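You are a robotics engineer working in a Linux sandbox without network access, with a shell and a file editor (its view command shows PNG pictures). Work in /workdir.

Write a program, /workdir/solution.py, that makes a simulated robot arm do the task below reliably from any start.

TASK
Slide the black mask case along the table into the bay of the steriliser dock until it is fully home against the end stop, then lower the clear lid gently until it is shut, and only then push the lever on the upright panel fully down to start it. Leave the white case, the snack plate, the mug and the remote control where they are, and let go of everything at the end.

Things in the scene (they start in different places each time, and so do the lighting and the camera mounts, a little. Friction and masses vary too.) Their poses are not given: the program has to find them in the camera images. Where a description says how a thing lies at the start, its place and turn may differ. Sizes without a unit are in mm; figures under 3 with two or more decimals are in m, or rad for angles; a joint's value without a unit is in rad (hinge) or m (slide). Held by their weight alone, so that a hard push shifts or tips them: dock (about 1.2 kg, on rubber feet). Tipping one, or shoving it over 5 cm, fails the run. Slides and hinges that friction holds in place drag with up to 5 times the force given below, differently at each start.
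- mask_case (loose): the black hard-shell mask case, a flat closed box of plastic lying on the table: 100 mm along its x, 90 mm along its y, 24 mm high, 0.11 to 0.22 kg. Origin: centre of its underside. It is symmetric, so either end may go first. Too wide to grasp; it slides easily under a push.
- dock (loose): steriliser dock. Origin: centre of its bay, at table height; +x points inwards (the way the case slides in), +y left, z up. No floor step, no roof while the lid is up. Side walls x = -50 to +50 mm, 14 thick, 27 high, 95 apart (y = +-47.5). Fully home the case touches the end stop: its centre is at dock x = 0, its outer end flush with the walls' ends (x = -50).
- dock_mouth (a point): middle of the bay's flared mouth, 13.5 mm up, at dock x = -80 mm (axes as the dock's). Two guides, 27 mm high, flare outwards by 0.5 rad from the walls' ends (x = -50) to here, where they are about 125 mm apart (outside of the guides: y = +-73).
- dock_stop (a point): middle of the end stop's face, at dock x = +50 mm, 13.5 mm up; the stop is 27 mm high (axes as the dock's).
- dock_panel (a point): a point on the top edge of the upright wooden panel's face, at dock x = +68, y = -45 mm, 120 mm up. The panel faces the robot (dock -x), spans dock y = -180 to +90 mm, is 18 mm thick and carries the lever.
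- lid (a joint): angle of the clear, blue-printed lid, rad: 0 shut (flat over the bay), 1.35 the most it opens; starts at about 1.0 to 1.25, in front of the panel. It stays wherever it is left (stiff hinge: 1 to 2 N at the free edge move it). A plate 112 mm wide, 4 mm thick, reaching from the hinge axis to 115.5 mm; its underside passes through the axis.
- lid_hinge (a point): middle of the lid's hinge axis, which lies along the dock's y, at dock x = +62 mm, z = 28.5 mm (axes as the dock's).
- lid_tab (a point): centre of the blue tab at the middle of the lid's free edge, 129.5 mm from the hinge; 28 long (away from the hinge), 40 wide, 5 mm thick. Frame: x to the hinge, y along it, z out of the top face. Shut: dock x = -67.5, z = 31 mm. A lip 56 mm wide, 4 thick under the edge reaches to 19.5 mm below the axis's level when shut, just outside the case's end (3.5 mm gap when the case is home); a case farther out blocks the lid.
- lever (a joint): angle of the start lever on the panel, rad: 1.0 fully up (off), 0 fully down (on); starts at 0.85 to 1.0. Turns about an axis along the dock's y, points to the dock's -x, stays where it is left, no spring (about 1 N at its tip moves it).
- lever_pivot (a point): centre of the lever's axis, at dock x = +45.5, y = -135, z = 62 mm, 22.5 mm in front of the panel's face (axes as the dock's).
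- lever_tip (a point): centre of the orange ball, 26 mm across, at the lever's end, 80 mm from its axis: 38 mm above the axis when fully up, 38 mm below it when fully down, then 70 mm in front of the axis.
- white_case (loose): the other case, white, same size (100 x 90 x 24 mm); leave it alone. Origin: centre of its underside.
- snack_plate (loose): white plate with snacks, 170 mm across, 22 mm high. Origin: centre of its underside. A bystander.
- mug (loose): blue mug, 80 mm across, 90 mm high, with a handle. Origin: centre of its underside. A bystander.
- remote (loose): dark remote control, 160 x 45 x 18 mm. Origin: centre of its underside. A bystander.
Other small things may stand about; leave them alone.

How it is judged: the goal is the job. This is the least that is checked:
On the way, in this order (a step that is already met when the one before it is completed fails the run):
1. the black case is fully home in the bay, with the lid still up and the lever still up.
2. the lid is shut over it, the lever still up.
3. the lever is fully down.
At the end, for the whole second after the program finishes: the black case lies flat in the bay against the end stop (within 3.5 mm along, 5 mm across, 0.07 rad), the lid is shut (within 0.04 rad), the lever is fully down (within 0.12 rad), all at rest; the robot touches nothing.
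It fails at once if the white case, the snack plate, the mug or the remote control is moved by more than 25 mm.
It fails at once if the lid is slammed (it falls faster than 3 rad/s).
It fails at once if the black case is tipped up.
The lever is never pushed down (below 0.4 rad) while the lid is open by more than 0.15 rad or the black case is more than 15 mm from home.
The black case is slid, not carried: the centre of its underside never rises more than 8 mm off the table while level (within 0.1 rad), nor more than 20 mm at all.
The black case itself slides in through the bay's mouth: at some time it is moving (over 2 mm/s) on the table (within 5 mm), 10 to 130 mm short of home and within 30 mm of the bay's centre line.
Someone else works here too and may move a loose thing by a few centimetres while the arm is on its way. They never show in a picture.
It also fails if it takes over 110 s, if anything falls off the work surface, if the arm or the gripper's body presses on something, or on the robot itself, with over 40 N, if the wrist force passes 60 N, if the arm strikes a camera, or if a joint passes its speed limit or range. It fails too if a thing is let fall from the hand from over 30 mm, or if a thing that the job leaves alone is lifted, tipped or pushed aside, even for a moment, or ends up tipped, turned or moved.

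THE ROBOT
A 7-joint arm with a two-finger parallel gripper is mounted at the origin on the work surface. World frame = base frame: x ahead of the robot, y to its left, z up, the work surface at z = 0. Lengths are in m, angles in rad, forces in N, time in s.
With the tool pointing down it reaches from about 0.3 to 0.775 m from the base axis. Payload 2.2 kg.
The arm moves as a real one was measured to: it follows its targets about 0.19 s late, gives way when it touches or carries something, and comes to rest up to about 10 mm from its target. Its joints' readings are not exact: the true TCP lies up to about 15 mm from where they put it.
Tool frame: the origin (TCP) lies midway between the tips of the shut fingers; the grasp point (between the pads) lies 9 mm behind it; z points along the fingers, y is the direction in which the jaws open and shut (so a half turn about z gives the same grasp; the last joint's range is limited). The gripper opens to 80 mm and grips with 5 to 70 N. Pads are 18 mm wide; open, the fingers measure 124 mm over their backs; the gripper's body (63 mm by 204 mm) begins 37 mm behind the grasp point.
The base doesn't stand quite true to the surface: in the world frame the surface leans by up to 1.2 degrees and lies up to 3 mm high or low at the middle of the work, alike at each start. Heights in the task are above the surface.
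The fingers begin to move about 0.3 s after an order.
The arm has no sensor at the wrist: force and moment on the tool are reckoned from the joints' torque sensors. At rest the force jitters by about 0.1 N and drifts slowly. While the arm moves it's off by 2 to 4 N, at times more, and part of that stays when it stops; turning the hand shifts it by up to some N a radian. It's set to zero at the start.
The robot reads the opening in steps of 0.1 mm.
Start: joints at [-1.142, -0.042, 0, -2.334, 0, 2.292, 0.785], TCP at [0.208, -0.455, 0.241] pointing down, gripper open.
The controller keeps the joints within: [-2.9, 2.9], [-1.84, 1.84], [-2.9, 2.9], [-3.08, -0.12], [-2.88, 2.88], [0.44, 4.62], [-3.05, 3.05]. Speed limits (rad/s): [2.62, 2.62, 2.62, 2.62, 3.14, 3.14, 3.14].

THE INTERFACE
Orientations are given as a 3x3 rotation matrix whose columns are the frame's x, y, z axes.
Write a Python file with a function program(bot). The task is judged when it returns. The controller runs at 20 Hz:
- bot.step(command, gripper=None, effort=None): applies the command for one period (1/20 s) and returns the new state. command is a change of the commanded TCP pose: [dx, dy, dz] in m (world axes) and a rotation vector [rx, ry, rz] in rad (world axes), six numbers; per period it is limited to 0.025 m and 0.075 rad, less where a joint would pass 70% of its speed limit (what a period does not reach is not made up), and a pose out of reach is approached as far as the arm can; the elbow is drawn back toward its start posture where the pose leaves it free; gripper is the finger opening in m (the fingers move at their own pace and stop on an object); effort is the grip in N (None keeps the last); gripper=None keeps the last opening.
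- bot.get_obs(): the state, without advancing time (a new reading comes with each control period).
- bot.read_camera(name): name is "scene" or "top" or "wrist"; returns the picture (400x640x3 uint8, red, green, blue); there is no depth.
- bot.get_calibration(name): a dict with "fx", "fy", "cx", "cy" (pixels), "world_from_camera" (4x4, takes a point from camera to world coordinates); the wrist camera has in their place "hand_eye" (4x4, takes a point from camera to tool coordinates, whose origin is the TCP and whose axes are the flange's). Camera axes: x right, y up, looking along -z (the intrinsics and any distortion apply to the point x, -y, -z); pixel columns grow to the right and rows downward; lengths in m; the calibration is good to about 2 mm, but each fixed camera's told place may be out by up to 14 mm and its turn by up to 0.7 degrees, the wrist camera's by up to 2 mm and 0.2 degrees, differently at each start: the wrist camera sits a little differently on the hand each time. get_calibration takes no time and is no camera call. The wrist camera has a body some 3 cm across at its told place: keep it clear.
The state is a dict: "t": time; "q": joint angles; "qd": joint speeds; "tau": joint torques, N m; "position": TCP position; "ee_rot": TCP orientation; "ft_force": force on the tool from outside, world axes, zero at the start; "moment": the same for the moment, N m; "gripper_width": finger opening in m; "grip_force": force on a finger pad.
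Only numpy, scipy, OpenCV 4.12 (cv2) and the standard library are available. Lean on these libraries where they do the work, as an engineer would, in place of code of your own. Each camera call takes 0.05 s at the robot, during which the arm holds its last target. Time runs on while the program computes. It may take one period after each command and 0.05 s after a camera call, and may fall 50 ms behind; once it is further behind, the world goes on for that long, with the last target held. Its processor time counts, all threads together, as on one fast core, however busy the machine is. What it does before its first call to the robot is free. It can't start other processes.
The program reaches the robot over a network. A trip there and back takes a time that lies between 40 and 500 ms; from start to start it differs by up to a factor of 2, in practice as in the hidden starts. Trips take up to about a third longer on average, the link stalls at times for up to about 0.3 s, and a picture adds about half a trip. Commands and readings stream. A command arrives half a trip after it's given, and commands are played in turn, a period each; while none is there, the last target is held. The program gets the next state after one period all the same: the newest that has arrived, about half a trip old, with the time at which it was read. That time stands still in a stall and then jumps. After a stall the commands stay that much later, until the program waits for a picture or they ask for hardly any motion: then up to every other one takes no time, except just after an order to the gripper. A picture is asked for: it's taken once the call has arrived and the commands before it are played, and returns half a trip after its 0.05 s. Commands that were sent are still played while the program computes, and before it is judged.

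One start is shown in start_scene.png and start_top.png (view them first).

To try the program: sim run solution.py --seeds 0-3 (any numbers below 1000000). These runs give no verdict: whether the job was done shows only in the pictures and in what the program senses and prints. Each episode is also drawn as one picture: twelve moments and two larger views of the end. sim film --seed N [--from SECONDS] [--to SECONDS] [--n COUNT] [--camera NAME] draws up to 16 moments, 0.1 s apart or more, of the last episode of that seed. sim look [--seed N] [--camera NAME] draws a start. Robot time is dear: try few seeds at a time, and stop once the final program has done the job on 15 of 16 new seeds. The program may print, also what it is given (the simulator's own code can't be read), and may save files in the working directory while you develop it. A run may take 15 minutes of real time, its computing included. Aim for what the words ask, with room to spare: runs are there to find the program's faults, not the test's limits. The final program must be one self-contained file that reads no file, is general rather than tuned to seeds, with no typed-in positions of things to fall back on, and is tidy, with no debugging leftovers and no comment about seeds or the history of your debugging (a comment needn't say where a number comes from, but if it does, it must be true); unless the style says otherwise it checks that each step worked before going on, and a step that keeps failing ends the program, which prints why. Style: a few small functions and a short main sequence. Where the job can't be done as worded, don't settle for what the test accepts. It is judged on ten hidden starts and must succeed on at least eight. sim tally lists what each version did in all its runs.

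```bash
cd /workdir; ls -la; sim --help; nproc; python3 -c "import cv2,scipy,numpy;print(cv2.__version__,scipy.__version__,numpy.__version__)"
```

View /workdir/start_scene.png

View /workdir/start_top.png

```text
total 704
drwxr-xr-x  3 agent agent   4096 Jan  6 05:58 .
drwxr-xr-x 23 root  root    4096 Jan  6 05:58 ..
drwxr-xr-x  2 agent agent   4096 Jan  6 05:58 pics
-rw-r--r--  1 agent agent 388721 Jan  1  1970 start_scene.png
-rw-r--r--  1 agent agent 317480 Jan  1  1970 start_top.png
usage: sim [-h] {run,look,film,tally} ...

positional arguments:
  {run,look,film,tally}

options:
  -h, --help            show this help message and exit
4
4.12.0 1.16.1 2.3.5
```

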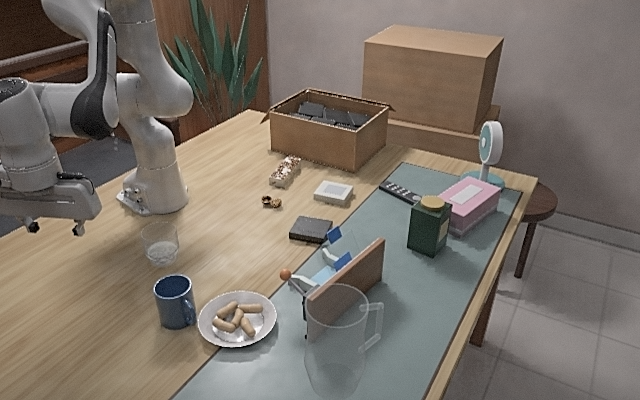

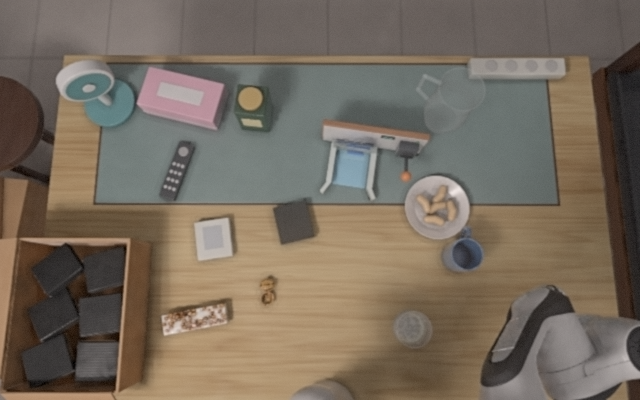

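```bash
cd /workdir; for c in run look film tally; do sim $c --help; done; for s in 0 1 2 3 4 5; do sim look --seed $s --camera top; done; ls pics
```

```text
usage: sim run [-h] [--seeds SEEDS] [--film] program

positional arguments:
  program

options:
  -h, --help     show this help message and exit
  --seeds SEEDS
  --film
usage: sim look [-h] [--seed SEED] [--camera CAMERA]

options:
  -h, --help       show this help message and exit
  --seed SEED
  --camera CAMERA
usage: sim film [-h] [--seed SEED] [--from START] [--to STOP] [--n N]
                [--camera CAMERA]

options:
  -h, --help       show this help message and exit
  --seed SEED
  --from START
  --to STOP
  --n N
  --camera CAMERA
usage: sim tally [-h] [program]

positional arguments:
  program

options:
  -h, --help  show this help message and exit
picture: /workdir/pics/look_1.png
picture: /workdir/pics/look_2.png
picture: /workdir/pics/look_3.png
picture: /workdir/pics/look_4.png
picture: /workdir/pics/look_5.png
picture: /workdir/pics/look_6.png
look_1.png
look_2.png
look_3.png
look_4.png
look_5.png
look_6.png
```

```bash
cd /workdir; for s in 6 7 8 9 10 11; do sim look --seed $s --camera top; done; python3 -c "
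import cv2,numpy as np
I=[cv2.imread(f'pics/look_{i}.png') for i in range(1,13)]
print(I[0].shape)
cv2.imwrite('m.png',np.vstack([np.hstack(I[i:i+3]) for i in range(0,12,3)]))"
```

View /workdir/m.png

```text
picture: /workdir/pics/look_7.png
picture: /workdir/pics/look_8.png
picture: /workdir/pics/look_9.png
picture: /workdir/pics/look_10.png
picture: /workdir/pics/look_11.png
picture: /workdir/pics/look_12.png
(400, 640, 3)
```

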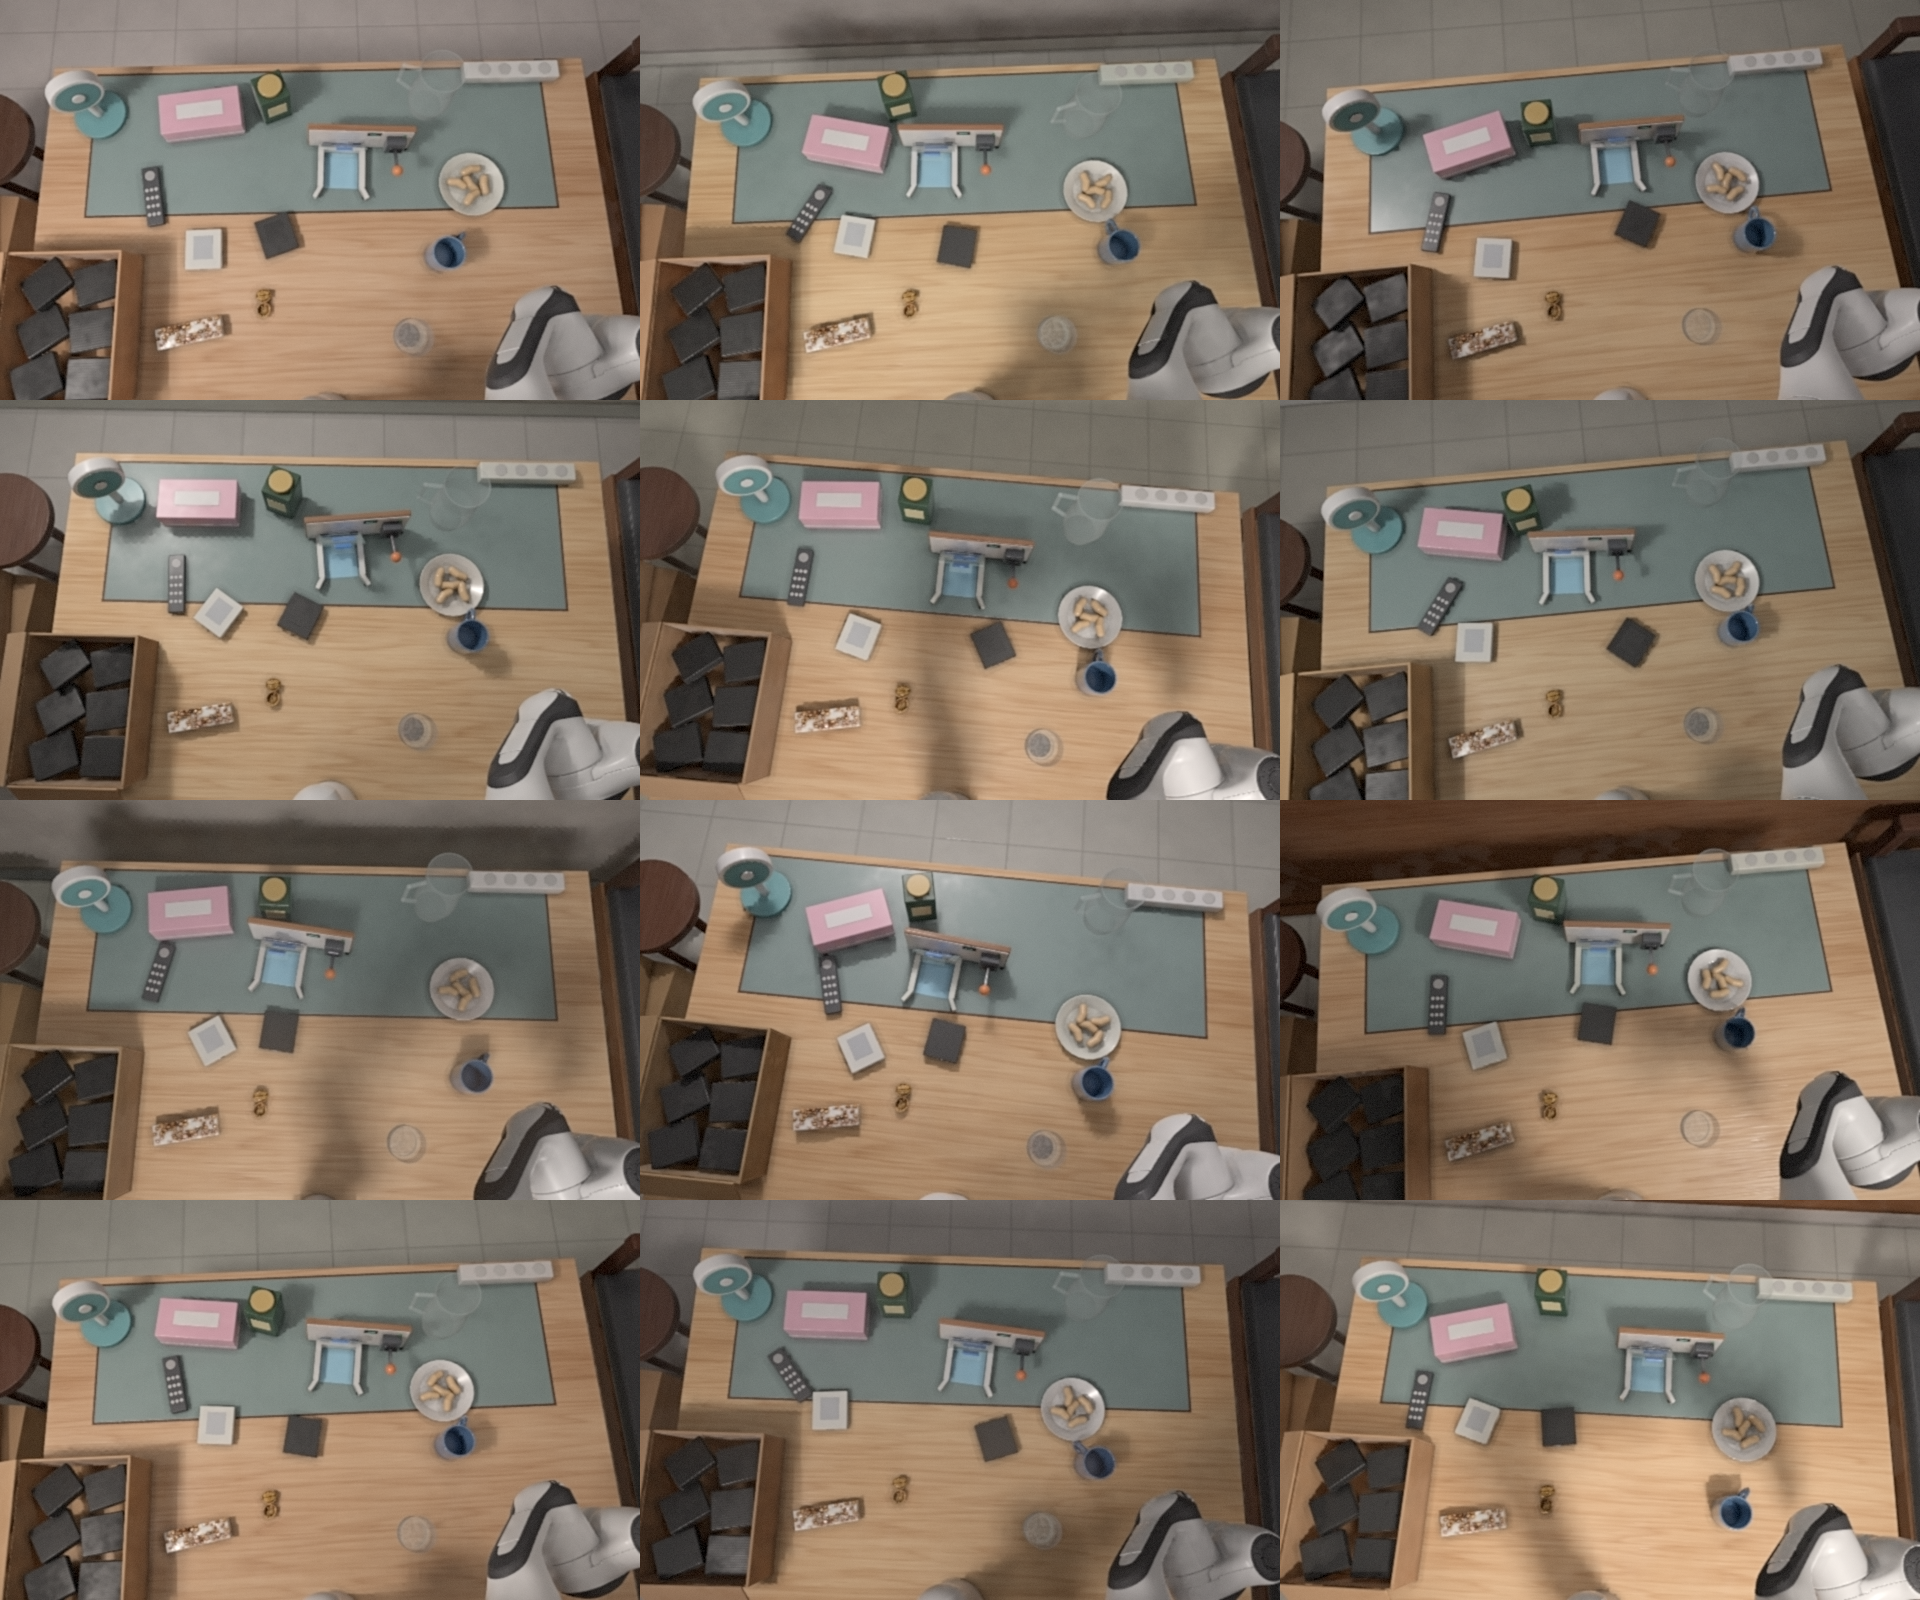

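```bash
cd /workdir; mkdir -p d; cat > probe.py <<'E'
import numpy as np, cv2, pickle, time
from scipy.spatial.transform import Rotation as Ro
def program(bot):
    np.set_printoptions(precision=4,suppress=True)
    o=bot.get_obs(); print(o)
    cal={n:bot.get_calibration(n) for n in("scene","top","wrist")}; print(cal)
    D=dict(cal=cal,shots=[],log=[])
    c=dict(p=np.array(o['position']),R=np.array(o['ee_rot']))
    def shot(n):
        im=bot.read_camera(n); D['shots'].append((n,im,bot.get_obs()))
    def go(p,R,v=.2,hold=14,g=None):
        p=np.array(p);d=p-c['p'];r=Ro.from_matrix(R@c['R'].T).as_rotvec()
        n=int(max(np.linalg.norm(d)/v,np.linalg.norm(r)/.7,.2)*20*1.5)
        s=np.diff(.5-.5*np.cos(np.linspace(0,np.pi,n+1)))
        for k in list(s)+[0]*hold:
            o=bot.step(np.r_[d*k,r*k],gripper=g);c['p']=c['p']+d*k;D['log'].append((c['p'].copy(),o))
        c['R']=R
        print(round(o['t'],2),p,o['position']-p,Ro.from_matrix(o['ee_rot']@R.T).as_rotvec(),o['ft_force'],o['q'])
    def down(yaw,tilt=0): return Ro.from_euler('ZYX',[yaw,tilt,np.pi]).as_matrix()
    shot('top');shot('scene');shot('wrist')
    go([.35,-.25,.3],down(-.6))
    go([.45,0,.3],down(0));shot('wrist');shot('top');shot('scene')
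    go([.45,0,.2],down(0));shot('wrist')
    go([.35,0,.2],down(0));shot('wrist')
    go([.45,0.05,.2],down(1.3));shot('wrist')
    go([.45,0.05,.2],down(-1.3));shot('wrist')
    go([.45,0.05,.12],down(0),g=0.05);shot('wrist');shot('scene')
    pickle.dump(D,open('d/probe.pkl','wb'))
E
sim run probe.py --seeds 0; python3 -c "
import pickle,cv2,numpy as np
D=pickle.load(open('d/probe.pkl','rb'));I=[s[1][...,::-1] for s in D['shots']];I+=[I[0]*0]*(12-len(I))
cv2.imwrite('m.png',np.vstack([np.hstack(I[i:i+3]) for i in range(0,12,3)]))"
```

View /workdir/m.png

```text
seed 0: ran (26.62 s)
  peaks (forces smoothed over 0.04 s; joint_speed as a share of its limit): {'wrist_N': 1.33, 'joint_speed': 0.23}
  printed:
    {'t': 0.0, 'q': array([-1.1421, -0.0428,  0.0005, -2.3337, -0.    ,  2.2925,  0.7854]), 'qd': array([-0.0008,  0.    , -0.001 ,  0.0005,  0.0005,  0.0017, -0.0001]), 'tau': array([ -0.0872, -26.7269,  -0.0764,  20.3422,   0.4613,   2.1785,
             0.0434]), 'position': array([ 0.2082, -0.455 ,  0.242 ]), 'ee_rot': array([[ 0.4161, -0.9093,  0.0007],
           [-0.9093, -0.4161, -0.0015],
           [ 0.0016,  0.    , -1.    ]]), 'ft_force': array([0., 0., 0.]), 'moment': array([-0.0016, -0.001 , -0.0024]), 'grip_force': 0.0, 'gripper_width': 0.080512}
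    {'scene': {'fx': 501.839257488953, 'fy': 501.839257488953, 'cx': 317.3041637273898, 'cy': 209.13822970936457, 'world_from_camera': array([[ 0.8859, -0.256 ,  0.3868,  1.0222],
           [ 0.4638,  0.4889, -0.7388, -0.9049],
           [ 0.    ,  0.8339,  0.5519,  0.8194],
           [ 0.    ,  0.    ,  0.    ,  1.    ]])}, 'top': {'fx': 473.08094736833965, 'fy': 473.08094736833965, 'cx': 314.75433550105, 'cy': 194.61771405890948, 'world_from_camera': array([[-0.0299,  0.9737, -0.2259,  0.2877],
           [-0.9995, -0.0281,  0.0109,  0.0311],
           [ 0.0043,  0.2261,  0.9741,  1.2267],
           [ 0.    ,  0.    ,  0.    ,  1.    ]])}, 'wrist': {'fx': 292.69241457832015, 'fy': 292.69241457832015, 'cx': 321.8257582162668, 'cy': 199.34892940335558, 'hand_eye': array([[ 0.0005,  0.9389,  0.3441,  0.0753],
           [ 1.    , -0.0003, -0.0004,  0.0036],
           [-0.0003,  0.3441, -0.9389, -0.0917],
           [ 0.    ,  0.    ,  0.    ,  1.    ]])}}
    3.46 [ 0.35 -0.25  0.3 ] [ 0.0054 -0.0054 -0.0017] [-0.0189  0.0028 -0.0091] [-2.0344 -0.7404 -1.2361] [-0.7905 -0.3159  0.1668 -2.4646  0.0418  2.1612  0.7398]
    6.17 [0.45 0.   0.3 ] [-0.0023 -0.0005 -0.0007] [-0.005  -0.0067 -0.0138] [-4.7297 -1.8624 -0.953 ] [-0.2517 -0.2889  0.2425 -2.4309  0.0762  2.1555  0.7386]
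    8.49 [0.45 0.   0.2 ] [-0.0016  0.0001 -0.0009] [0.0115 0.0172 0.0067] [-3.9331 -1.2802  1.0348] [-0.1607 -0.1024  0.1592 -2.5279  0.0413  2.4092  0.7453]
    10.27 [0.35 0.   0.2 ] [ 0.0031 -0.0026 -0.0005] [-0.011   0.0178  0.0065] [-3.1972 -1.9248 -0.1792] [-0.0908 -0.3943  0.096  -2.8207  0.0384  2.4099  0.7476]
    14.05 [0.45 0.05 0.2 ] [-0.0037  0.0003  0.0015] [ 0.0048  0.0018 -0.018 ] [-6.5005 -6.1145 -0.2229] [ 0.125  -0.1111 -0.0142 -2.5362  0.0053  2.4239 -0.3896]
    20.62 [0.45 0.05 0.2 ] [-0.0038 -0.0014  0.0008] [-0.0024  0.0025  0.0146] [-0.0055  1.3556 -0.0238] [ 0.0582 -0.1097  0.0514 -2.5362  0.0053  2.4239  2.1761]
    24.46 [0.45 0.05 0.12] [-0.0001  0.0005  0.0032] [ 0.0031  0.0153 -0.0177] [-3.9132 -2.0144 -0.2191] [ 0.0854  0.0899  0.0252 -2.5485  0.0053  2.6236  0.909 ]
seed 0 drawn, picture: /workdir/pics/film_1_0.png
1 run
```

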